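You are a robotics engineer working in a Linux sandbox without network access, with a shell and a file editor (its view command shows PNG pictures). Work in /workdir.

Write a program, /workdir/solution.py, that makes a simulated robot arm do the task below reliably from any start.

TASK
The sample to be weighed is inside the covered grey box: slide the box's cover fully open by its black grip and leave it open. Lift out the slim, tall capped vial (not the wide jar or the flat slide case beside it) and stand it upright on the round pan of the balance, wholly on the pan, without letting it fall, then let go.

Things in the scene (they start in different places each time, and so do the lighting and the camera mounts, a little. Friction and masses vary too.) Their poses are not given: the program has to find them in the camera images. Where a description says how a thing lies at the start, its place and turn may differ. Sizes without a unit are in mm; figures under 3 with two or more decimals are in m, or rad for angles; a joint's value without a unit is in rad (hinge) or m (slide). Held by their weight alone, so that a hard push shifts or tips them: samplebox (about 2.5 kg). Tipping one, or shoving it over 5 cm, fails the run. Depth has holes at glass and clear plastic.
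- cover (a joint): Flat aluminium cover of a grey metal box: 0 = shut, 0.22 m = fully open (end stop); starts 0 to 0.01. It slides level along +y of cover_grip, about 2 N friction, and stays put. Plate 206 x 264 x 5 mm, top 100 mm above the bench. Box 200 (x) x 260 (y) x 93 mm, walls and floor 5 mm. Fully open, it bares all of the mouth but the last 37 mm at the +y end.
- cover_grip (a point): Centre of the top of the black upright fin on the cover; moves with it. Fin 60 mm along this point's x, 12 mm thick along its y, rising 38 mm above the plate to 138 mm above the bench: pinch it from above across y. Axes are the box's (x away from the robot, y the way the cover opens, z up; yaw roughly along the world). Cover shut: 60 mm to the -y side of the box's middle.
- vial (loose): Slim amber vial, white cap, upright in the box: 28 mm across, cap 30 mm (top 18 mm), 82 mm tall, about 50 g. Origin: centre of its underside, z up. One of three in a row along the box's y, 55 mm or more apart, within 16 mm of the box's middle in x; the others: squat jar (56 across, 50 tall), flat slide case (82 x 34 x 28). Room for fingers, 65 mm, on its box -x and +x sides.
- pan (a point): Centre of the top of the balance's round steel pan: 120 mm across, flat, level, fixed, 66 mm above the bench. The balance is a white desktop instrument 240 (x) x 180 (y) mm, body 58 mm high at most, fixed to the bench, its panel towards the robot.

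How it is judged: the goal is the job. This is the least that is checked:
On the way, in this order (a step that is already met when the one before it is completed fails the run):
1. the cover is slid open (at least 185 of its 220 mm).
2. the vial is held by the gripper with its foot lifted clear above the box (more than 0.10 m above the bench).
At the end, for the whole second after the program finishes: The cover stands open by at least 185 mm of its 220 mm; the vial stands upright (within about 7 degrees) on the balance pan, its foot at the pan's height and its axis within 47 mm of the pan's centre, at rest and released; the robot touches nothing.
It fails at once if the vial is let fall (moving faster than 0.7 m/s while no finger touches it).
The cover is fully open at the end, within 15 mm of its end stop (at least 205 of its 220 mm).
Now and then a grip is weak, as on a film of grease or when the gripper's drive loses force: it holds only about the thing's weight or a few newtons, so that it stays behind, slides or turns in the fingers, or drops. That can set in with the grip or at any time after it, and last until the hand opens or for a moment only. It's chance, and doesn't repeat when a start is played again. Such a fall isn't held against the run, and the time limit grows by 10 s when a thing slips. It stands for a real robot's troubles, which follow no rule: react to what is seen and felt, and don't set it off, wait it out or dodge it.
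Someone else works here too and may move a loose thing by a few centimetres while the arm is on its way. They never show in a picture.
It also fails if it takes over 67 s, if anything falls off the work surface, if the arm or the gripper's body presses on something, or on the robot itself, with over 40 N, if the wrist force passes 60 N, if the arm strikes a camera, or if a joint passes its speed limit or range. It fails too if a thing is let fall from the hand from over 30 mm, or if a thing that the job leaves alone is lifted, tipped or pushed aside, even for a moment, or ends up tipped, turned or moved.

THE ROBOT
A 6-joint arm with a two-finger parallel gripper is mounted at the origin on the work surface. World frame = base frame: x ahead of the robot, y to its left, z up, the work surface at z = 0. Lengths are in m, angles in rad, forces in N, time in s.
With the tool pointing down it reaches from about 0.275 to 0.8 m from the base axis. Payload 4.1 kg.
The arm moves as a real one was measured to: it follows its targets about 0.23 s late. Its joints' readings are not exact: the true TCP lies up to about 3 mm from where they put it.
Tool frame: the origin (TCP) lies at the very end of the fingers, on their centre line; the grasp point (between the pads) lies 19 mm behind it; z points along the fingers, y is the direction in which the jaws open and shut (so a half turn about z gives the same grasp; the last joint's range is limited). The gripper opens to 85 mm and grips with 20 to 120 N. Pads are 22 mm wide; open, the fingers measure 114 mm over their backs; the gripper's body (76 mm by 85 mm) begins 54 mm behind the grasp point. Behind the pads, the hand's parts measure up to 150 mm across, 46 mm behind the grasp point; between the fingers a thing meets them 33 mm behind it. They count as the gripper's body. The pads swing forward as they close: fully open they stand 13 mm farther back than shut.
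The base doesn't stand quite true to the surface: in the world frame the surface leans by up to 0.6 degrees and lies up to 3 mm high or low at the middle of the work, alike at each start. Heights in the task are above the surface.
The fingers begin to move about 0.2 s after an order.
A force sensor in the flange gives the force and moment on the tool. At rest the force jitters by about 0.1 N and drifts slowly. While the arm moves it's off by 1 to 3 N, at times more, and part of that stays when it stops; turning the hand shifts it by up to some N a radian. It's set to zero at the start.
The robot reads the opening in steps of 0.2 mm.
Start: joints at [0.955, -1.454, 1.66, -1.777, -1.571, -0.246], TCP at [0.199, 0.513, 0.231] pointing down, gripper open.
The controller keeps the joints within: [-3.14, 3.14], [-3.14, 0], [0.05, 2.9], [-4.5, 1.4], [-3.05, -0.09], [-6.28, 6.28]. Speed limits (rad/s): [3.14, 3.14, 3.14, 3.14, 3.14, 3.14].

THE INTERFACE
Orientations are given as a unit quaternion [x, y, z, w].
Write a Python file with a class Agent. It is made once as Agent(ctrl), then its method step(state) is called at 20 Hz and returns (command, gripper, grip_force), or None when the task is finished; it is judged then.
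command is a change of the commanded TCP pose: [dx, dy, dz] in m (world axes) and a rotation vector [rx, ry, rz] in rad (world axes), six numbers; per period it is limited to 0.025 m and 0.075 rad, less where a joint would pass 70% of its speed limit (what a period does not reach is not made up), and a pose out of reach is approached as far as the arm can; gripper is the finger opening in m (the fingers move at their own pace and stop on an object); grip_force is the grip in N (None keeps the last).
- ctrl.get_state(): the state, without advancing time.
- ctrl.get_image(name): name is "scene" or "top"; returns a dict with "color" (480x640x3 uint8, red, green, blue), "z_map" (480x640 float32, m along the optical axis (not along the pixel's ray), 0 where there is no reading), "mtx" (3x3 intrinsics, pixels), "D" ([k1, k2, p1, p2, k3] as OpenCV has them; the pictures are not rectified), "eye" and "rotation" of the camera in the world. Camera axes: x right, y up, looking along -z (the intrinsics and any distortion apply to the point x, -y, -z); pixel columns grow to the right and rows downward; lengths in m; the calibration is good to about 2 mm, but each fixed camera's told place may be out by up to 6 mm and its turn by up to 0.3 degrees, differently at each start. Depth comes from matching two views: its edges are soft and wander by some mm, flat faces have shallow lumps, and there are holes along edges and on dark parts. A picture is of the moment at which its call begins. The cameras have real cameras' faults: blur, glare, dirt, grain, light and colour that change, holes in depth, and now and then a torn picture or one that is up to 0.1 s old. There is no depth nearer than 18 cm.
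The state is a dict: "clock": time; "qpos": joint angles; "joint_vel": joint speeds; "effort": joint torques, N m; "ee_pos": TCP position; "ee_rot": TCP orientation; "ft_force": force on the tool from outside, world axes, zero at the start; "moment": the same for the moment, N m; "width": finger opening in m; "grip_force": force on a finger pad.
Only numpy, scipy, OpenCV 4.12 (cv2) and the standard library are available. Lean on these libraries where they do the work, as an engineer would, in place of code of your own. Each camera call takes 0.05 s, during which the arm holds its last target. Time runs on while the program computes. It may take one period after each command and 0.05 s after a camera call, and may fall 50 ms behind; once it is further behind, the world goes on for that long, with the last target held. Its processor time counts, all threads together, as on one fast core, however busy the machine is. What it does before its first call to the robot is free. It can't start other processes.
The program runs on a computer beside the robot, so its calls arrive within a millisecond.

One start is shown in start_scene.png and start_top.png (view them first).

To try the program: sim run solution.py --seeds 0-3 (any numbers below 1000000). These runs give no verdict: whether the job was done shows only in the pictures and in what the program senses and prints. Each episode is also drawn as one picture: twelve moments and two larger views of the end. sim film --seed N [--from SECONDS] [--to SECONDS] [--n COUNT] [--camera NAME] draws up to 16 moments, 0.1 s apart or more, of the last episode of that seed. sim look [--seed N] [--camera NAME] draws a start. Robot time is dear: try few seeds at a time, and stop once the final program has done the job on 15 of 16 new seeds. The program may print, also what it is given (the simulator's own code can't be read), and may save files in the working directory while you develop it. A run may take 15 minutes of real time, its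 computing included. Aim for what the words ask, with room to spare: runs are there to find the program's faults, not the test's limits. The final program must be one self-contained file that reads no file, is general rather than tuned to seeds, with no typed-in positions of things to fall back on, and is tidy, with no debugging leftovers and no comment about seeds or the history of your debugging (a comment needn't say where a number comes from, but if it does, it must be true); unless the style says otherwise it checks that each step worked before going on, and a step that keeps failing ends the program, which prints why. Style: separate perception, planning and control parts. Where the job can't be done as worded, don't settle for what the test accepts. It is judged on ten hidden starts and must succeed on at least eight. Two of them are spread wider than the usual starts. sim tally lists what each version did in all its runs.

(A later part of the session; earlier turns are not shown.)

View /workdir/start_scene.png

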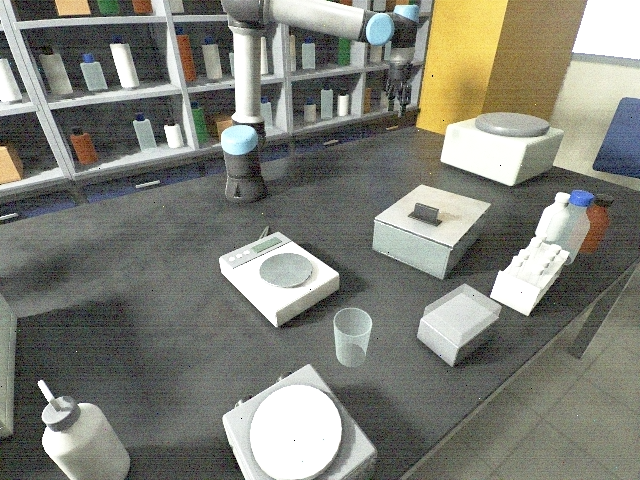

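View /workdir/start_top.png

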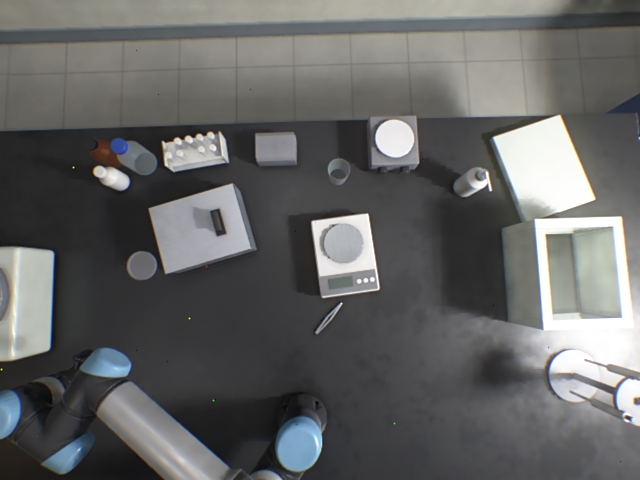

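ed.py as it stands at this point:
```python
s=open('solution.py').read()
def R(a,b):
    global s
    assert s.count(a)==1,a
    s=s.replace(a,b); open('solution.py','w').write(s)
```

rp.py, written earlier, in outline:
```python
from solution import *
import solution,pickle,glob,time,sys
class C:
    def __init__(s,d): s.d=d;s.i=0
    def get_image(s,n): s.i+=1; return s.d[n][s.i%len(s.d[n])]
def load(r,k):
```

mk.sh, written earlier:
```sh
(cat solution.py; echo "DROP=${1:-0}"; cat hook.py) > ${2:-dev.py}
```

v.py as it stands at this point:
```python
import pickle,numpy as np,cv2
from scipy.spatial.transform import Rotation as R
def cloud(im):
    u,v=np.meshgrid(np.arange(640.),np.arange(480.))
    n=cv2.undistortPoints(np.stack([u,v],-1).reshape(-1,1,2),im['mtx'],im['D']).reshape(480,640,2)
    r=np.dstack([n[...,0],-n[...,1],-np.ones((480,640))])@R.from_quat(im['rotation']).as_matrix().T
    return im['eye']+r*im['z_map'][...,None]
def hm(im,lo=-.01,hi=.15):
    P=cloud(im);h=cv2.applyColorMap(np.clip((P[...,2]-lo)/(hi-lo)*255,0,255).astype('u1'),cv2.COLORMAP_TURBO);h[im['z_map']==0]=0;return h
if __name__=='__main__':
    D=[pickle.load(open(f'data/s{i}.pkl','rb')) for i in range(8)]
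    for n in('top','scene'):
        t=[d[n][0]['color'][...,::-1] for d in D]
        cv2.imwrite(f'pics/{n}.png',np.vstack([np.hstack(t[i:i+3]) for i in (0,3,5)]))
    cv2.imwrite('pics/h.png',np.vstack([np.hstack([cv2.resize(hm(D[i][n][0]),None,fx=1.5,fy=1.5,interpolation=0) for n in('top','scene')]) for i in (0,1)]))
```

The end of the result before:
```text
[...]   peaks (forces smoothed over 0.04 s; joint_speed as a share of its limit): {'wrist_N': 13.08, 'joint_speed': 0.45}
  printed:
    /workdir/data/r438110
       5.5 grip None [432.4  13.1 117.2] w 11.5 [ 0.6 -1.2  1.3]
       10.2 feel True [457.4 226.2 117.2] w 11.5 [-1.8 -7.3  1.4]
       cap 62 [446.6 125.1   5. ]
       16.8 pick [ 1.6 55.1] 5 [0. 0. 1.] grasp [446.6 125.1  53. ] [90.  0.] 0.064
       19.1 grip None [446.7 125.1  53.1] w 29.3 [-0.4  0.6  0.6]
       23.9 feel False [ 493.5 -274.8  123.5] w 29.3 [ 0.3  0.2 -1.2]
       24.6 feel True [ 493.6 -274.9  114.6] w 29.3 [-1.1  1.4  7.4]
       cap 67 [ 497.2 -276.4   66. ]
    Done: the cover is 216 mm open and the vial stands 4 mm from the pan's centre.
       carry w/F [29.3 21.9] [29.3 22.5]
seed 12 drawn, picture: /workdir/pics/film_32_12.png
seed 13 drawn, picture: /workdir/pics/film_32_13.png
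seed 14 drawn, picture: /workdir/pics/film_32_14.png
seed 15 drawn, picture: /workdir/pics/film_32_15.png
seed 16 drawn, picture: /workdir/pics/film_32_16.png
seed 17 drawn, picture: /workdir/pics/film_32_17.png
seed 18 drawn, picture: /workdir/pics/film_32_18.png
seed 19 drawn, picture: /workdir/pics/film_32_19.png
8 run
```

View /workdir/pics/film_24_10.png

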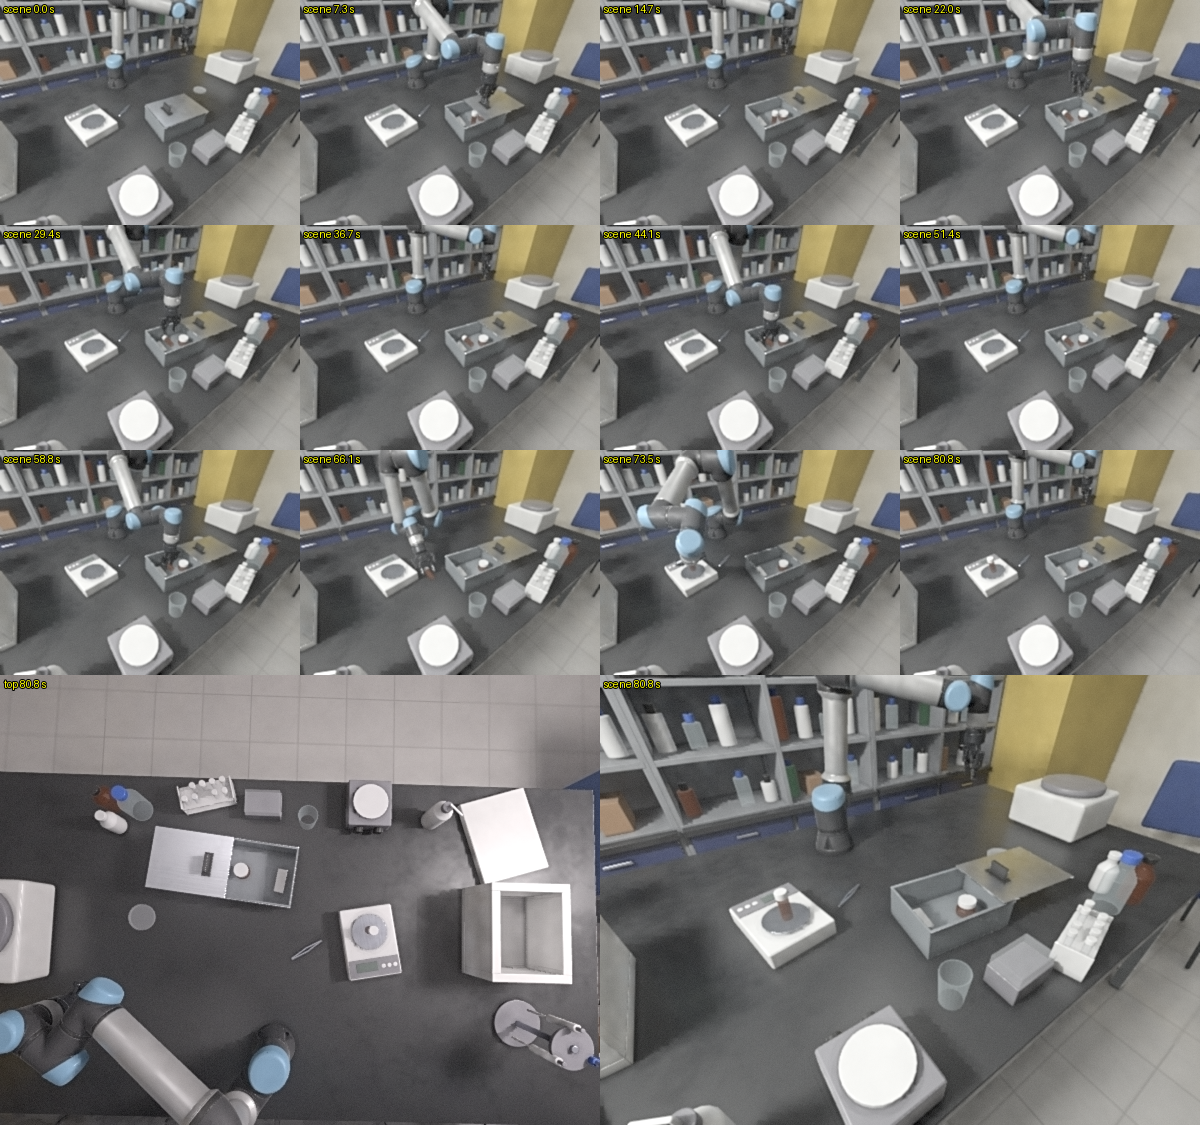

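```bash
cd /workdir; python3 - <<'E'
import ed
from ed import R
s=ed.s
R(s[s.index("        hidden = now.depth"):s.index("    def glimpse_on_pan")],'''        change = (now.depth - then.depth)[pixels]
        seen_past, unchanged = np.sum(change > 0.012), np.sum(np.abs(change) < 0.008)
        return seen_past > max(12, 0.3 * unchanged)

''')
R('''        yield from arm.settle()
        clear_height''','''        yield from arm.settle()
        if vial.upright and self.sight.has_moved(vial):
            raise StepFailed("the vial has moved")
        clear_height''')
E
python3 - <<'E'
from rp import *
for r in 'r424084 r438878 r435681 r412000 r415469 r442486 r425221 r438110 r411581 r414943 r414435 r401228'.split():
    p,c=load(r,1);v=p.vial();then=p.views[1];cap=v.point(.073)
    px=morph(np.linalg.norm(then.points-cap,axis=-1)<.022,cv2.MORPH_OPEN,3)
    c.d=d=L(f'data/{r}/2.pkl');ch=(p.cameras[1].look(3).depth-then.depth)[px]
    out=[]
    for a in np.arange(8)*np.pi/4:
        sh=np.diff(then.camera.project([cap,cap+np.r_[.018*heading(a),0]]),axis=0)[0].round().astype(int)
        dz=np.linalg.solve(then.camera.basis,np.r_[.018*heading(a),0])[2]
        c.d={'scene':[dict(i,z_map=np.roll(i['z_map']+np.float32(dz)*(i['z_map']>0),sh[::-1],(0,1))) for i in d['scene']]};out.append(int(p.has_moved(v)))
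    print(r,'px',px.sum(),'past',(ch>.012).sum(),'same',(abs(ch)<.008).sum(),'shifted 18mm:',out)
E
(cat solution.py; cat <<'E'

class Agent:
    def __init__(s,c): s.c=c
    def step(s,st):
        p=Perception(s.c); f,o=p.cover()
        pans=[find_pan(v) for v in p.views]; fins=[find_fin(v,p.box) for v in p.views]
        D=lambda a: None if any(x is None for x in a) else round(np.linalg.norm(a[0]-a[1])*1e3)
        print('RES',(p.box.centre*1e3).round(),round(np.degrees(p.box.yaw)),round(o*1e3),(p.pan*1e3).round(),[find_slab(v,.1,.012,COVER_SIZE) is not None for v in p.views],D(pans),D(fins))
E
) > per.py; sim run per.py --seeds 100-129 | grep -E "RES|Error|Failed|stopped"
```

```text
r424084 px 87 past 4 same 78 shifted 18mm: [1, 1, 1, 1, 1, 1, 1, 1]
r438878 px 94 past 6 same 71 shifted 18mm: [1, 1, 1, 1, 1, 1, 1, 1]
r435681 px 115 past 3 same 105 shifted 18mm: [1, 1, 1, 1, 1, 1, 1, 1]
r412000 px 56 past 3 same 50 shifted 18mm: [1, 1, 1, 1, 1, 1, 1, 0]
r415469 px 87 past 0 same 78 shifted 18mm: [1, 1, 1, 1, 1, 1, 1, 1]
r442486 px 75 past 1 same 71 shifted 18mm: [1, 1, 1, 1, 1, 1, 1, 0]
r425221 px 102 past 0 same 96 shifted 18mm: [1, 1, 1, 1, 1, 1, 1, 1]
r438110 px 71 past 0 same 70 shifted 18mm: [1, 1, 1, 1, 1, 1, 1, 1]
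r411581 px 88 past 3 same 78 shifted 18mm: [1, 1, 1, 1, 1, 1, 1, 1]
r414943 px 134 past 1 same 132 shifted 18mm: [1, 1, 1, 1, 1, 1, 1, 1]
r414435 px 53 past 2 same 51 shifted 18mm: [1, 1, 1, 1, 1, 1, 1, 1]
r401228 px 84 past 0 same 79 shifted 18mm: [1, 1, 1, 1, 1, 1, 1, 1]
    RES [473. 250.] 5 4 [ 582. -267.] [True, True] 9 9
    RES [509. 163.] -5 4 [ 570. -286.] [True, True] 9 5
    RES [527. 238.] -3 7 [ 577. -239.] [True, True] 10 11
    RES [568. 123.] 4 11 [ 494. -402.] [True, True] 12 12
    RES [475. 126.] -15 2 [ 527. -279.] [True, True] 4 5
    RES [474. 122.] 5 6 [ 564. -255.] [True, True] 8 13
    RES [463.  51.] -3 7 [ 575. -344.] [True, True] 3 2
    RES [496. 165.] 12 5 [ 436. -258.] [True, True] 10 8
    RES [470. 111.] -22 1 [ 601. -229.] [True, True] 2 3
    RES [609. 252.] 11 0 [ 410. -247.] [True, True] 12 10
    RES [611. 243.] 3 0 [ 572. -350.] [True, True] 5 6
    RES [522.  33.] -16 5 [ 621. -255.] [True, True] 7 11
    RES [519. 216.] -15 0 [ 604. -279.] [True, True] 10 8
    RES [438.  50.] -3 4 [ 557. -291.] [True, True] 6 8
    RES [540.  70.] 12 3 [ 567. -335.] [True, True] 7 6
    RES [645. 221.] 36 2 [ 450. -412.] [True, True] 6 7
    RES [572. 187.] 2 4 [ 581. -307.] [True, True] 5 6
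    RES [527. 132.] -11 7 [ 478. -245.] [True, True] 10 8
    RES [484.  71.] 7 5 [ 612. -328.] [True, True] 5 9
    RES [484. 155.] -24 5 [ 600. -359.] [True, True] 9 11
    RES [610. 196.] -3 3 [ 519. -285.] [True, True] 2 2
    RES [610.  11.] 13 3 [ 550. -386.] [True, True] 7 7
    RES [472. 173.] -7 7 [ 391. -233.] [True, True] 5 3
    RES [443.  88.] -8 1 [ 450. -374.] [True, True] 5 4
    RES [572. 137.] 24 0 [ 385. -324.] [True, True] 9 8
    RES [639. 155.] -1 0 [ 432. -167.] [True, True] 2 3
    RES [522. 148.] 15 0 [ 430. -207.] [True, True] 6 7
    RES [445. 157.] 22 4 [ 554. -246.] [True, True] 1 5
    RES [589. 181.] 8 0 [ 436. -330.] [True, True] 7 2
    RES [588. 124.] 2 11 [ 475. -236.] [True, True] 7 10
```

```bash
cd /workdir; sed -n '/^class Perception/,/^# ---.*planning/p;/^# ---.* control/,$p' solution.py; python3 -m pyflakes solution.py 2>&1 | head -3; awk 'length>120' solution.py
```

```bash
cd /workdir; sim run solution.py --seeds 1000-1007
```

```text
class Perception:
    """What the two cameras know of the bench, the box, the pan and the vial."""

    def __init__(self, ctrl):
        self.cameras = [Camera(ctrl, "top"), Camera(ctrl, "scene")]
        self.survey()
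        planes = [fit_bench(view) for view in self.views]
        self.bench = np.mean(planes, axis=0)
        for view, plane in zip(self.views, planes):
            view.camera.level(plane, self.bench)
            view.update()
        self.first_views = top, side = self.views
        self.box = find_slab(top, COVER_TOP, 0.012, COVER_SIZE) or find_slab(side, COVER_TOP, 0.012, COVER_SIZE)
        pans = [pan for pan in map(find_pan, self.views) if pan is not None]
        if self.box is None:
            raise StepFailed("the covered box is not in sight")
        if not pans:
            raise StepFailed("the balance pan is not in sight")
        self.pan = np.mean(pans, axis=0)

    def survey(self):
        self.views = [camera.look(5) for camera in self.cameras]

    def fin(self):
        seen = [xy for xy in (find_fin(view, self.box) for view in self.views) if xy is not None]
        if not seen:
            raise StepFailed("the cover's grip is not in sight")
        agree = np.linalg.norm(seen[0] - seen[-1]) < 0.025
        return Frame(np.mean(seen, axis=0) if agree else seen[0], self.box.yaw)

    def register(self, pinch):
        """Shift each camera so that it sees the fin where the fingers left it.

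        The pinch fixes the place along the track; across it the cameras are averaged.
        """
        fin = self.fin()
        error = fin.local(pinch)[1]
        if abs(error) < 0.012:
            fin = fin.slid(error)
        for view in self.views:
            seen = find_fin(view, self.box)
            if seen is not None and np.linalg.norm(fin.centre - seen) < 0.02:
                view.camera.eye[:2] += fin.centre - seen
                view.update()

    def cover(self):
        """The fin's frame and the cover's opening; keeps the box's place up to date."""
        fin = self.fin()
        opening = np.clip(track_box(self.views, self.box).local(fin.centre)[1] + FIN_OFFSET, 0, COVER_TRAVEL)
        self.box = fin.slid(FIN_OFFSET - opening)
        return fin, opening

    def vial(self):
        top, side = zip(self.views, self.first_views)
        vial = find_standing_vial(*top, self.box) or find_lying_vial(*top) or find_standing_vial(*side, self.box)
        if vial is None:
            raise StepFailed("the vial is not in sight")
        return vial

    def has_moved(self, vial):
        """Whether the cap has left its place since the survey, as the scene camera sees under the hand."""
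        then, now = self.views[1], self.cameras[1].look(3)
        cap = vial.point(VIAL_LENGTH - CAP_LENGTH / 2)
        pixels = morph(np.linalg.norm(then.points - cap, axis=-1) < 0.022, cv2.MORPH_OPEN, 3)
        change = (now.depth - then.depth)[pixels]
        seen_past, unchanged = np.sum(change > 0.012), np.sum(np.abs(change) < 0.008)
        return seen_past > max(12, 0.3 * unchanged)

    def glimpse_on_pan(self):
        """Whether the scene camera, looking under the hand, sees the vial standing on the pan."""
        view = self.cameras[1].look(3)
        over_pan = np.linalg.norm(view.xy - self.pan, axis=-1) < PAN_RADIUS - VIAL_RADIUS
        return find_cap(view, over_pan, PAN_TOP)[1] is not None

    def clear_bench(self):
        return find_clear_bench(self.views[0], 0.065)

    def obstacles(self, vial):
        """Points on the tops of all things but the vial; the box's thin rim comes from its model."""
        top = self.views[0]
        roughness = cv2.morphologyEx(np.nan_to_num(top.height), cv2.MORPH_GRADIENT, np.ones((3, 3)))
        points = top.points[(roughness < 0.015) & (top.height > 0.015)][::2]
        along = np.clip((points - vial.foot) @ vial.axis, 0, VIAL_LENGTH - 0.01)
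        points = points[np.linalg.norm(points - vial.point(along[:, None]), axis=1) > 0.025]
        corners = self.box.corners(BOX_SIZE - 2 * BOX_WALL)
        rim = np.linspace(corners, np.roll(corners, 1, axis=0), 50).reshape(-1, 2)
        cover_edge = np.linspace(*self.box.slid(COVER_TRAVEL).corners(COVER_SIZE)[:2], 50)
        return np.vstack([points, prism(rim, BOX_RIM), prism(cover_edge, COVER_TOP)])


# -------------------------------------------------------------------- planning
# --------------------------------------------------------------------- control

class Arm:
    """Motions, written as generators that yield once per control period."""
    ACCELERATION = 1.5
    TURN_RATE = 1.3
    GRIP_FORCE = 20.0
    MAX_STEP = 0.0245
    COLLISION_FORCE = 15.0

    def __init__(self, state, bench):
        self.state, self.bench = state, bench
        self.target = self.pose
        self.sent = self.target.copy()
        self.opening = state["width"]
        self.carrying = False

    @property
    def position(self):
        xyz = self.state["ee_pos"]
        return xyz - UP * (self.bench @ np.r_[xyz[:2], 1])

    @property
    def pose(self):
        _, pitch, yaw = Rotation.from_quat(self.state["ee_rot"]).as_euler("xyz")
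        return np.r_[self.position, yaw, pitch]

    @property
    def force(self):
        return np.array(self.state["ft_force"])

    @property
    def grip_is_weak(self):
        return self.state["grip_force"] < 0.7 * self.GRIP_FORCE

    def command(self):
        """The next step towards the target, as the controller wants it."""
        change = self.target - self.sent
        change /= max(1, np.linalg.norm(change[:3]) / self.MAX_STEP)
        turn = (orientation(self.sent + change) * orientation(self.sent).inv()).as_rotvec()
        self.sent += change
        shift = change[:3] + UP * (self.bench[:2] @ change[:2])
        return np.r_[shift, turn], self.opening, self.GRIP_FORCE

    def tick(self):
        """Let one period pass, watching the grip on the vial."""
        yield
        if self.carrying and self.state["width"] < 1.5 * VIAL_RADIUS:
            self.carrying = False
            raise StepFailed("the vial slipped out of the fingers")

    def profile(self, distance, angle, speed):
        """The share of a minimum-jerk move that falls in each period."""
        seconds = max(1.875 * distance / speed, 1.875 * angle / self.TURN_RATE,
                      np.sqrt(5.8 * distance / self.ACCELERATION))
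        t = np.linspace(0, 1, int(seconds / PERIOD) + 2)
        return np.diff(t ** 3 * (10 - 15 * t + 6 * t ** 2))

    def guard(self, rest, limit):
        """Halt and fail if the force has grown from `rest` by more than `limit`."""
        if np.linalg.norm(self.force - rest) > limit and np.linalg.norm(self.force) > np.linalg.norm(rest):
            self.target[:3] = self.position
            raise StepFailed("the hand met something on its way")

    def move(self, goal, speed=0.48, limit=COLLISION_FORCE):
        """A straight, guarded move to a pose."""
        change, rest = goal - self.target, self.force
        for share in self.profile(np.linalg.norm(change[:3]), np.linalg.norm(change[3:]), speed):
            self.target += share * change
            yield from self.tick()
            self.guard(rest, limit)

    def rise(self, height, speed=0.25):
        if height > self.target[2]:
            yield from self.move(with_height(self.target, height), speed)

    def lift(self, height, turn_back_within):
        """Raise the load. If the grip weakens early, put it back and return False."""
        start, rest = self.target[2], self.force
        for share in self.profile(height - start, 0, 0.2):
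            self.target[2] += share * (height - start)
            yield from self.tick()
            self.guard(rest, self.COLLISION_FORCE)
            if self.grip_is_weak and self.position[2] - start < turn_back_within:
                self.target[2] = self.position[2]
                yield from self.settle()
                yield from self.feel(-UP, self.target[2] - start, 0.025)
                yield from self.settle()
                return False
        return True

    def settle(self):
        """Wait until the arm has caught up with its target."""
        for _ in range(round(1.0 / PERIOD)):
            if np.linalg.norm(self.position - self.target[:3]) < 0.002 and np.abs(self.state["joint_vel"]).max() < 0.03:
                return
            yield from self.tick()
        error = self.pose - self.target
        error[3] = wrap(error[3], 2 * np.pi)
        self.target += error
        self.sent += error
        if np.linalg.norm(error[:3]) > 0.02:
            raise StepFailed("the arm did not reach its target")
        yield from self.move(self.target - error)

    def comply(self, rest, axes):
        """Give way along these axes to any force beyond `rest`."""
        load = axes @ (self.force - rest)
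        self.target[:3] += np.clip(4e-5 * (load - np.clip(load, -1, 1)), -4e-4, 4e-4) @ axes

    def slide(self, direction, distance, rest, free_axes):
        """Move along a track, giving way across it."""
        for share in self.profile(distance, 0, 0.14):
            self.target[:3] += share * distance * direction
            self.comply(rest, free_axes)
            yield from self.tick()
            self.guard(rest, self.COLLISION_FORCE)

    def feel(self, direction, distance, speed, step=3.5, rest=None, free_axes=None):
        """Creep until the resistance rises by `step` newtons, and halt there. Returns whether it did."""
        resistance = [-self.force @ direction] * 3
        for _ in range(round(distance / speed / PERIOD)):
            self.target[:3] += speed * PERIOD * direction
            if free_axes is not None:
                self.comply(rest, free_axes)
            yield from self.tick()
            resistance.append(-self.force @ direction)
            excess = np.array(resistance[-2:]) - np.median(resistance[-20:-2])
            if excess.min() > step or excess[-1] > 6.0:
                self.target[:3] += ((self.position - self.target[:3]) @ direction) * direction
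                return True
        return False

    def grip(self, thickness, free_axes=None):
        """Close the fingers and check that they stop on a thing of this thickness."""
        rest, widths = self.force, []
        self.opening = 0.0
        while len(widths) < 12 or (np.ptp(widths[-4:]) > 0.0003 and len(widths) < 40):
            if free_axes is not None:
                self.comply(rest, free_axes)
            yield from self.tick()
            widths.append(self.state["width"])
        if abs(widths[-1] - thickness) > 0.004:
            raise StepFailed(f"the fingers closed to {widths[-1] * 1e3:.0f} mm, not {thickness * 1e3:.0f} mm")

    def release(self, opening):
        self.carrying = False
        self.opening = opening
        for _ in range(round(1.5 / PERIOD)):
            if self.state["width"] > opening - 0.002:
                return
            yield from self.tick()
        raise StepFailed("the fingers did not open")


# ------------------------------------------------------------------------ task

class Agent:
    """Looks from the start pose, where the arm hides nothing, and does what is still to do."""
    TIME_LIMIT = 67.0
    LAST_LOOK_TIME = 9.0
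    MAX_FAILURES = 5
    MAX_SLIDES = 3
    MAX_TRANSFERS = 5
    MAX_GRIPS = 4
    HOVER_HEIGHT = 0.14
    TRAVEL_HEIGHT = 0.19

    def __init__(self, ctrl):
        self.ctrl = ctrl
        self.arm = self.sight = self.lookout = None
        self.script = self.run()

    def step(self, state):
        if self.arm is not None:
            self.arm.state = state
        try:
            next(self.script)
        except StopIteration:
            return None
        except StepFailed as reason:
            print(f"Giving up: {reason}.")
            return None
        return self.arm.command()

    def run(self):
        self.sight = self.first_look()
        self.arm = Arm(self.ctrl.get_state(), self.sight.bench)
        self.lookout = self.arm.pose
        failures = slides = transfers = 0
        stop_felt = False
        while True:
            try:
                fin, opening = self.sight.cover()
                if opening < COVER_TRAVEL - (0.016 if stop_felt else 0.009):
                    slides += 1
                    if slides > self.MAX_SLIDES:
                        raise StepFailed(f"the cover stays only {opening * 1e3:.0f} mm open")
                    stop_felt = yield from self.open_cover(fin, opening)
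                    continue
                vial = self.sight.vial()
                off_centre = np.linalg.norm(vial.foot - np.r_[self.sight.pan, PAN_TOP])
                if vial.upright and off_centre < PAN_RADIUS / 2:
                    print(f"Done: the cover is {opening * 1e3:.0f} mm open and the vial stands "
                          f"{off_centre * 1e3:.0f} mm from the pan's centre.")
                    return
                transfers += 1
                if transfers > self.MAX_TRANSFERS:
                    raise StepFailed("the vial still does not stand on the pan")
                yield from self.transfer(vial)
                if self.arm.state["clock"] > self.TIME_LIMIT - self.LAST_LOOK_TIME:
                    yield from self.arm.rise(self.lookout[2])
                    yield from self.arm.settle()
                    if self.sight.glimpse_on_pan():
                        print("Done: the vial stands on the pan; time is too short for a full last look.")
                        return
                yield from self.withdraw()
            except StepFailed as reason:
                failures += 1
                if failures >= self.MAX_FAILURES:
                    raise
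                print(f"Trying again: {reason}.")
                yield from self.withdraw()

    def first_look(self):
        for _ in range(self.MAX_FAILURES - 1):
            try:
                return Perception(self.ctrl)
            except StepFailed as reason:
                print(f"Looking again: {reason}.")
        return Perception(self.ctrl)

    def withdraw(self):
        """Let go, return to the lookout and take fresh views."""
        arm = self.arm
        if arm.carrying:
            yield from arm.feel(-UP, arm.target[2] - 0.01, 0.03)
        yield from arm.release(max(arm.opening, 0.044))
        yield from arm.rise(self.TRAVEL_HEIGHT)
        yield from arm.move(self.lookout)
        yield from arm.settle()
        self.sight.survey()

    def approach(self, grasp, height):
        """Travel high, then come to rest at this height over the grasp."""
        self.arm.opening = grasp.opening
        yield from self.arm.move(with_height(grasp.pose, max(height, self.TRAVEL_HEIGHT)))
        yield from self.arm.move(with_height(grasp.pose, height), 0.2)
        yield from self.arm.settle()

    def open_cover(self, fin, opening):
        """Slide the cover, the last part gently as the box shifts easily. Returns whether its stop was felt."""
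        arm, pinch = self.arm, plan_pinch(fin)
        across, along = prism(fin.axes, 0)
        free_axes = np.array([across, UP])
        yield from self.approach(pinch, FIN_TOP + 0.015)
        yield from arm.move(pinch.pose, 0.08, limit=8)
        yield from arm.settle()
        rest = arm.force
        yield from arm.grip(FIN_SIZE[1], np.eye(3))
        yield from arm.slide(along, max(COVER_TRAVEL - opening - 0.028, 0), rest, free_axes)
        stop_felt = yield from arm.feel(along, 0.042, 0.013, 2.0, rest, free_axes)
        arm.target[:3] += 0.0015 * along  # the arm coasts on; coming back would draw the cover off its stop
        yield from arm.settle()
        play = max(arm.state["width"] - FIN_SIZE[1], 0)  # a weak grip is pried open by the fin
        left_at = (arm.position - play / 2 * along)[:2]
        yield from self.withdraw()
        self.sight.register(left_at)
        return stop_felt

    def transfer(self, vial):
        arm, sight = self.arm, self.sight
        obstacles = sight.obstacles(vial)
        grasp = plan_pick(vial, sight.box, obstacles, self.lookout[3])
        awkward = abs(standing_pitch(in_hand(vial, grasp.pose))) > MAX_PITCH
        if awkward:
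            lay, laid, regrasp = plan_regrasp(vial, grasp.pose, sight.pan, sight.clear_bench(), obstacles)
            place = plan_place(laid, regrasp.pose, sight.pan, obstacles)
        else:
            place = plan_place(vial, grasp.pose, sight.pan, obstacles)

        yield from self.approach(grasp, max(self.HOVER_HEIGHT, vial.point(VIAL_LENGTH)[2] + 0.05))
        if sight.has_moved(vial):
            raise StepFailed("the vial has moved")
        yield from self.pick(vial, grasp)
        if awkward:
            yield from self.set_down(lay, 0.0, slack=0.01)
            yield from arm.rise(regrasp.pose[2] + 0.02)
            yield from arm.move(with_height(regrasp.pose, arm.target[2]))
            yield from self.pick(laid, regrasp)
        yield from self.set_down(place, PAN_TOP, slack=0.03)

    def pick(self, vial, grasp):
        """Go down, grip and lift; for a lying vial the fingertips first find what it lies on."""
        arm = self.arm
        if vial.upright:
            yield from arm.move(grasp.pose, 0.12, limit=6)
        else:
            yield from arm.move(with_height(grasp.pose, grasp.pose[2] + 0.006), 0.12, limit=6)
            if not (yield from arm.feel(-UP, 0.025, 0.01)):
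                raise StepFailed("the fingertips did not find what the vial lies on")
            yield from arm.rise(arm.target[2] + pad_setback(grasp.opening) * np.cos(grasp.pose[4]))
        yield from arm.settle()
        if vial.upright and self.sight.has_moved(vial):
            raise StepFailed("the vial has moved")
        clear_height = arm.target[2] + max(CARRY_HEIGHT - vial.foot[2], 0.05)
        for _ in range(self.MAX_GRIPS):
            yield from arm.grip(2 * VIAL_RADIUS)
            arm.carrying = True
            if (yield from arm.lift(clear_height, turn_back_within=0.025)):
                return
            print("The grip is weak: gripping again.")
            yield from arm.release(grasp.opening)
        raise StepFailed("the grip on the vial stays weak")

    def set_down(self, goal, support, slack):
        """Carry the vial over and lower the last `slack` by feel, as it may have slid in the fingers."""
        arm = self.arm
        above = with_height(goal.pose, goal.pose[2] - support + CARRY_HEIGHT)
        yield from arm.rise(above[2], 0.2)
        yield from arm.move(above, 0.4)
        yield from arm.move(with_height(goal.pose, goal.pose[2] + slack), 0.15, limit=6)
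        touched = (yield from arm.feel(-UP, slack - 0.005, 0.022)) or (yield from arm.feel(-UP, 0.018, 0.01))
        if not touched:
            print("No touch-down was felt: the vial may have slid up in the fingers.")
        yield from arm.settle()
        yield from arm.release(goal.opening)
```

```text
seed 1000: ran (32.05 s, 0.25 s of it while the program computed)
  peaks (forces smoothed over 0.04 s; joint_speed as a share of its limit): {'wrist_N': 9.1, 'joint_speed': 0.41}
  printed:
    Done: the cover is 217 mm open and the vial stands 4 mm from the pan's centre.
seed 1001: ran (30.98 s, 0.18 s of it while the program computed)
  peaks (forces smoothed over 0.04 s; joint_speed as a share of its limit): {'wrist_N': 10.83, 'joint_speed': 0.57}
  printed:
    Done: the cover is 216 mm open and the vial stands 4 mm from the pan's centre.
seed 1002: ran (31.57 s, 0.27 s of it while the program computed)
  peaks (forces smoothed over 0.04 s; joint_speed as a share of its limit): {'wrist_N': 13.08, 'joint_speed': 0.39}
  printed:
    Done: the cover is 219 mm open and the vial stands 2 mm from the pan's centre.
seed 1003: ran (29.66 s, 0.21 s of it while the program computed)
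  peaks (forces smoothed over 0.04 s; joint_speed as a share of its limit): {'wrist_N': 11.08, 'joint_speed': 0.62}
  printed:
    Done: the cover is 218 mm open and the vial stands 4 mm from the pan's centre.
seed 1004: ran (31.12 s, 0.28 s of it while the program computed)
  peaks (forces smoothed over 0.04 s; joint_speed as a share of its limit): {'wrist_N': 13.75, 'joint_speed': 0.44}
  printed:
    Done: the cover is 216 mm open and the vial stands 2 mm from the pan's centre.
seed 1005: ran (32.06 s, 0.21 s of it while the program computed)
  peaks (forces smoothed over 0.04 s; joint_speed as a share of its limit): {'wrist_N': 12.1, 'joint_speed': 0.47}
  printed:
    Done: the cover is 219 mm open and the vial stands 5 mm from the pan's centre.
seed 1006: ran (30.61 s, 0.26 s of it while the program computed)
  peaks (forces smoothed over 0.04 s; joint_speed as a share of its limit): {'wrist_N': 9.06, 'joint_speed': 0.45}
  printed:
    Done: the cover is 217 mm open and the vial stands 6 mm from the pan's centre.
seed 1007: ran (30.67 s, 0.22 s of it while the program computed)
  peaks (forces smoothed over 0.04 s; joint_speed as a share of its limit): {'wrist_N': 13.73, 'joint_speed': 0.49}
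  printed:
    Done: the cover is 220 mm open and the vial stands 4 mm from the pan's centre.
seed 1000 drawn, picture: /workdir/pics/film_70_1000.png
seed 1001 drawn, picture: /workdir/pics/film_70_1001.png
seed 1002 drawn, picture: /workdir/pics/film_70_1002.png
seed 1003 drawn, picture: /workdir/pics/film_70_1003.png
seed 1004 drawn, picture: /workdir/pics/film_70_1004.png
seed 1005 drawn, picture: /workdir/pics/film_70_1005.png
seed 1006 drawn, picture: /workdir/pics/film_70_1006.png
seed 1007 drawn, picture: /workdir/pics/film_70_1007.png
8 run
```

```bash
cd /workdir; sim run solution.py --seeds 1008-1015 | grep -v drawn; python3 - <<'E'
import cv2,glob,numpy as np
T=[]
for s in range(1000,1016):
    im=cv2.imread(sorted(glob.glob(f'pics/film_*_{s}.png'))[-1]);t=cv2.resize(im[770:1010,70:470],None,fx=1.2,fy=1.2)
    cv2.putText(t,str(s),(5,280),0,.7,(0,255,255),2);T.append(t)
cv2.imwrite('pics/h.png',np.vstack([np.hstack(T[i:i+4]) for i in range(0,16,4)]))
E
```

View /workdir/pics/h.png

```text
seed 1008: ran (30.78 s, 0.18 s of it while the program computed)
  peaks (forces smoothed over 0.04 s; joint_speed as a share of its limit): {'wrist_N': 17.59, 'joint_speed': 0.59}
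  printed:
    The grip is weak: gripping again.
    Done: the cover is 217 mm open and the vial stands 8 mm from the pan's centre.
seed 1009: ran (32.12 s, 0.23 s of it while the program computed)
  peaks (forces smoothed over 0.04 s; joint_speed as a share of its limit): {'wrist_N': 17.17, 'joint_speed': 0.52}
  printed:
    Done: the cover is 215 mm open and the vial stands 7 mm from the pan's centre.
seed 1010: ran (31.92 s, 0.22 s of it while the program computed)
  peaks (forces smoothed over 0.04 s; joint_speed as a share of its limit): {'wrist_N': 11.2, 'joint_speed': 0.45}
  printed:
    Done: the cover is 218 mm open and the vial stands 3 mm from the pan's centre.
seed 1011: ran (32.02 s, 0.23 s of it while the program computed)
  peaks (forces smoothed over 0.04 s; joint_speed as a share of its limit): {'wrist_N': 9.63, 'joint_speed': 0.41}
  printed:
    Done: the cover is 215 mm open and the vial stands 7 mm from the pan's centre.
seed 1012: ran (32.65 s, 0.2 s of it while the program computed)
  peaks (forces smoothed over 0.04 s; joint_speed as a share of its limit): {'wrist_N': 15.81, 'joint_speed': 0.59}
  printed:
    Done: the cover is 216 mm open and the vial stands 3 mm from the pan's centre.
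seed 1013: ran (32.93 s, 0.23 s of it while the program computed)
  peaks (forces smoothed over 0.04 s; joint_speed as a share of its limit): {'wrist_N': 10.24, 'joint_speed': 0.55}
  printed:
    Done: the cover is 219 mm open and the vial stands 5 mm from the pan's centre.
seed 1014: ran (31.13 s, 0.23 s of it while the program computed)
  peaks (forces smoothed over 0.04 s; joint_speed as a share of its limit): {'wrist_N': 14.61, 'joint_speed': 0.59}
  printed:
    Done: the cover is 217 mm open and the vial stands 6 mm from the pan's centre.
seed 1015: ran (30.56 s, 0.21 s of it while the program computed)
  peaks (forces smoothed over 0.04 s; joint_speed as a share of its limit): {'wrist_N': 10.41, 'joint_speed': 0.46}
  printed:
    Done: the cover is 218 mm open and the vial stands 2 mm from the pan's centre.
8 run
```

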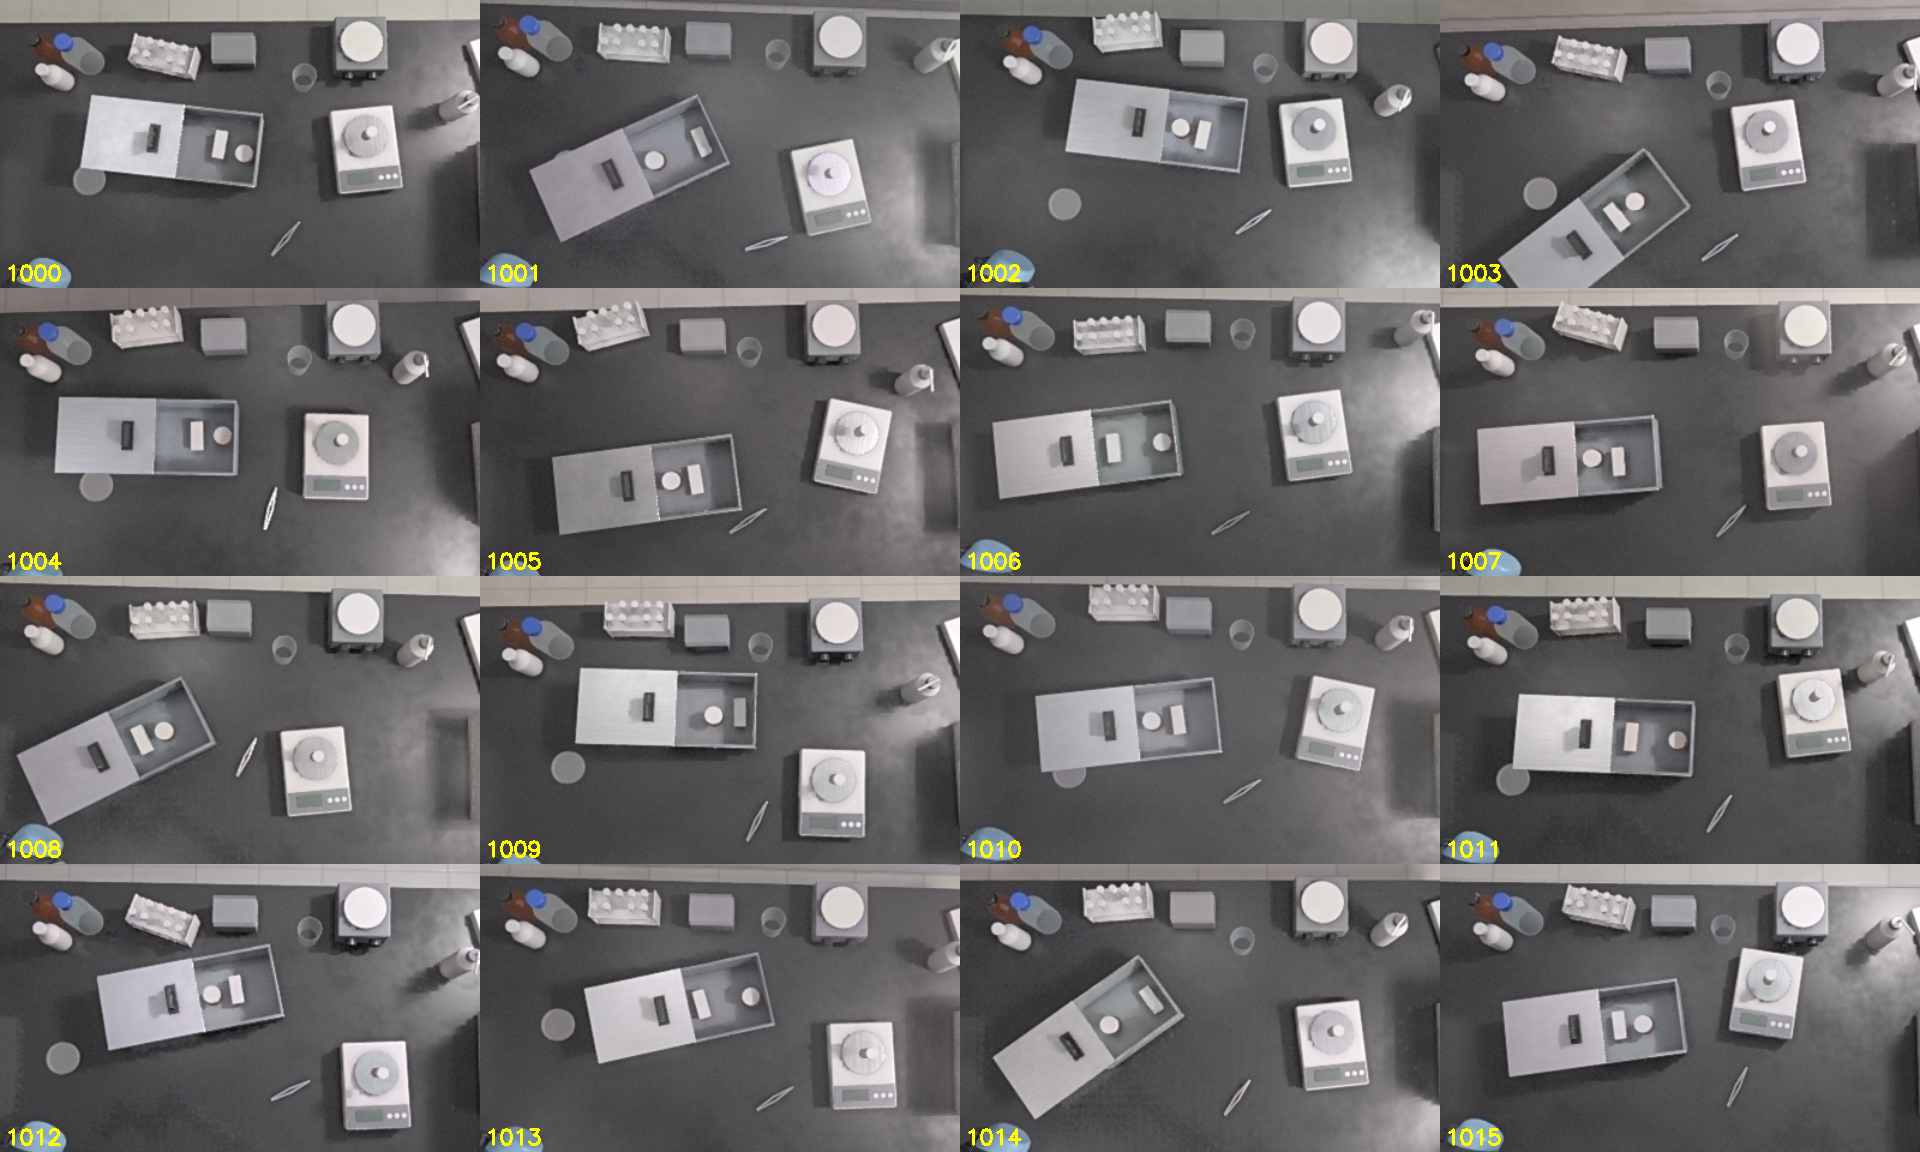

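```bash
cd /workdir; sim tally | tail -30; rm -rf data __pycache__ cap.py v.py v2.py p1.py e1.py t1.py t2.py t3.py hook.py mk.sh dev.py d48.py d12.py ed.py lg.py rp.py per.py; ls; grep -nE "open\(|pickle|seed" solution.py; wc -l solution.py
```

```text
version 1, cap.py: 8 runs, on seeds 0-7; peak wrist force 0 N, highest fall 0 mm, largest shift of a thing to be left alone 0 mm
version 2, e1.py: 2 runs, on seeds 1-2; peak wrist force 8 N, highest fall 0 mm, largest shift of a thing to be left alone 23 mm
version 3, e1.py: 4 runs, on seeds 1-4; peak wrist force 8 N, highest fall 0 mm, largest shift of a thing to be left alone 3 mm
version 4, dev.py: 4 runs, on seeds 4-7; peak wrist force 20 N, highest fall 0 mm, largest shift of a thing to be left alone 3 mm
version 5, d48.py: 2 runs, on seeds 8-9; peak wrist force 29 N, highest fall 58 mm, largest shift of a thing to be left alone 2 mm
version 6, d12.py: 2 runs, on seeds 10-11; peak wrist force 8 N, highest fall 54 mm, largest shift of a thing to be left alone 2 mm
version 7, d48.py: 1 runs, on seeds 8; peak wrist force 14 N, highest fall 78 mm, largest shift of a thing to be left alone 2 mm
version 8, d12.py: 1 runs, on seeds 10; peak wrist force 22 N, highest fall 49 mm, largest shift of a thing to be left alone 3 mm
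version 9, dev.py: 8 runs, on seeds 12-19; peak wrist force 15 N, highest fall 0 mm, largest shift of a thing to be left alone 4 mm
version 10, per.py: 30 runs, on seeds 100-129; peak wrist force 0 N, highest fall 0 mm, largest shift of a thing to be left alone 0 mm
version 11, solution.py as it stands: 16 runs, on seeds 1000-1015; peak wrist force 18 N, highest fall 0 mm, largest shift of a thing to be left alone 3 mm
pics
solution.py
start_scene.png
start_top.png
912 solution.py
```

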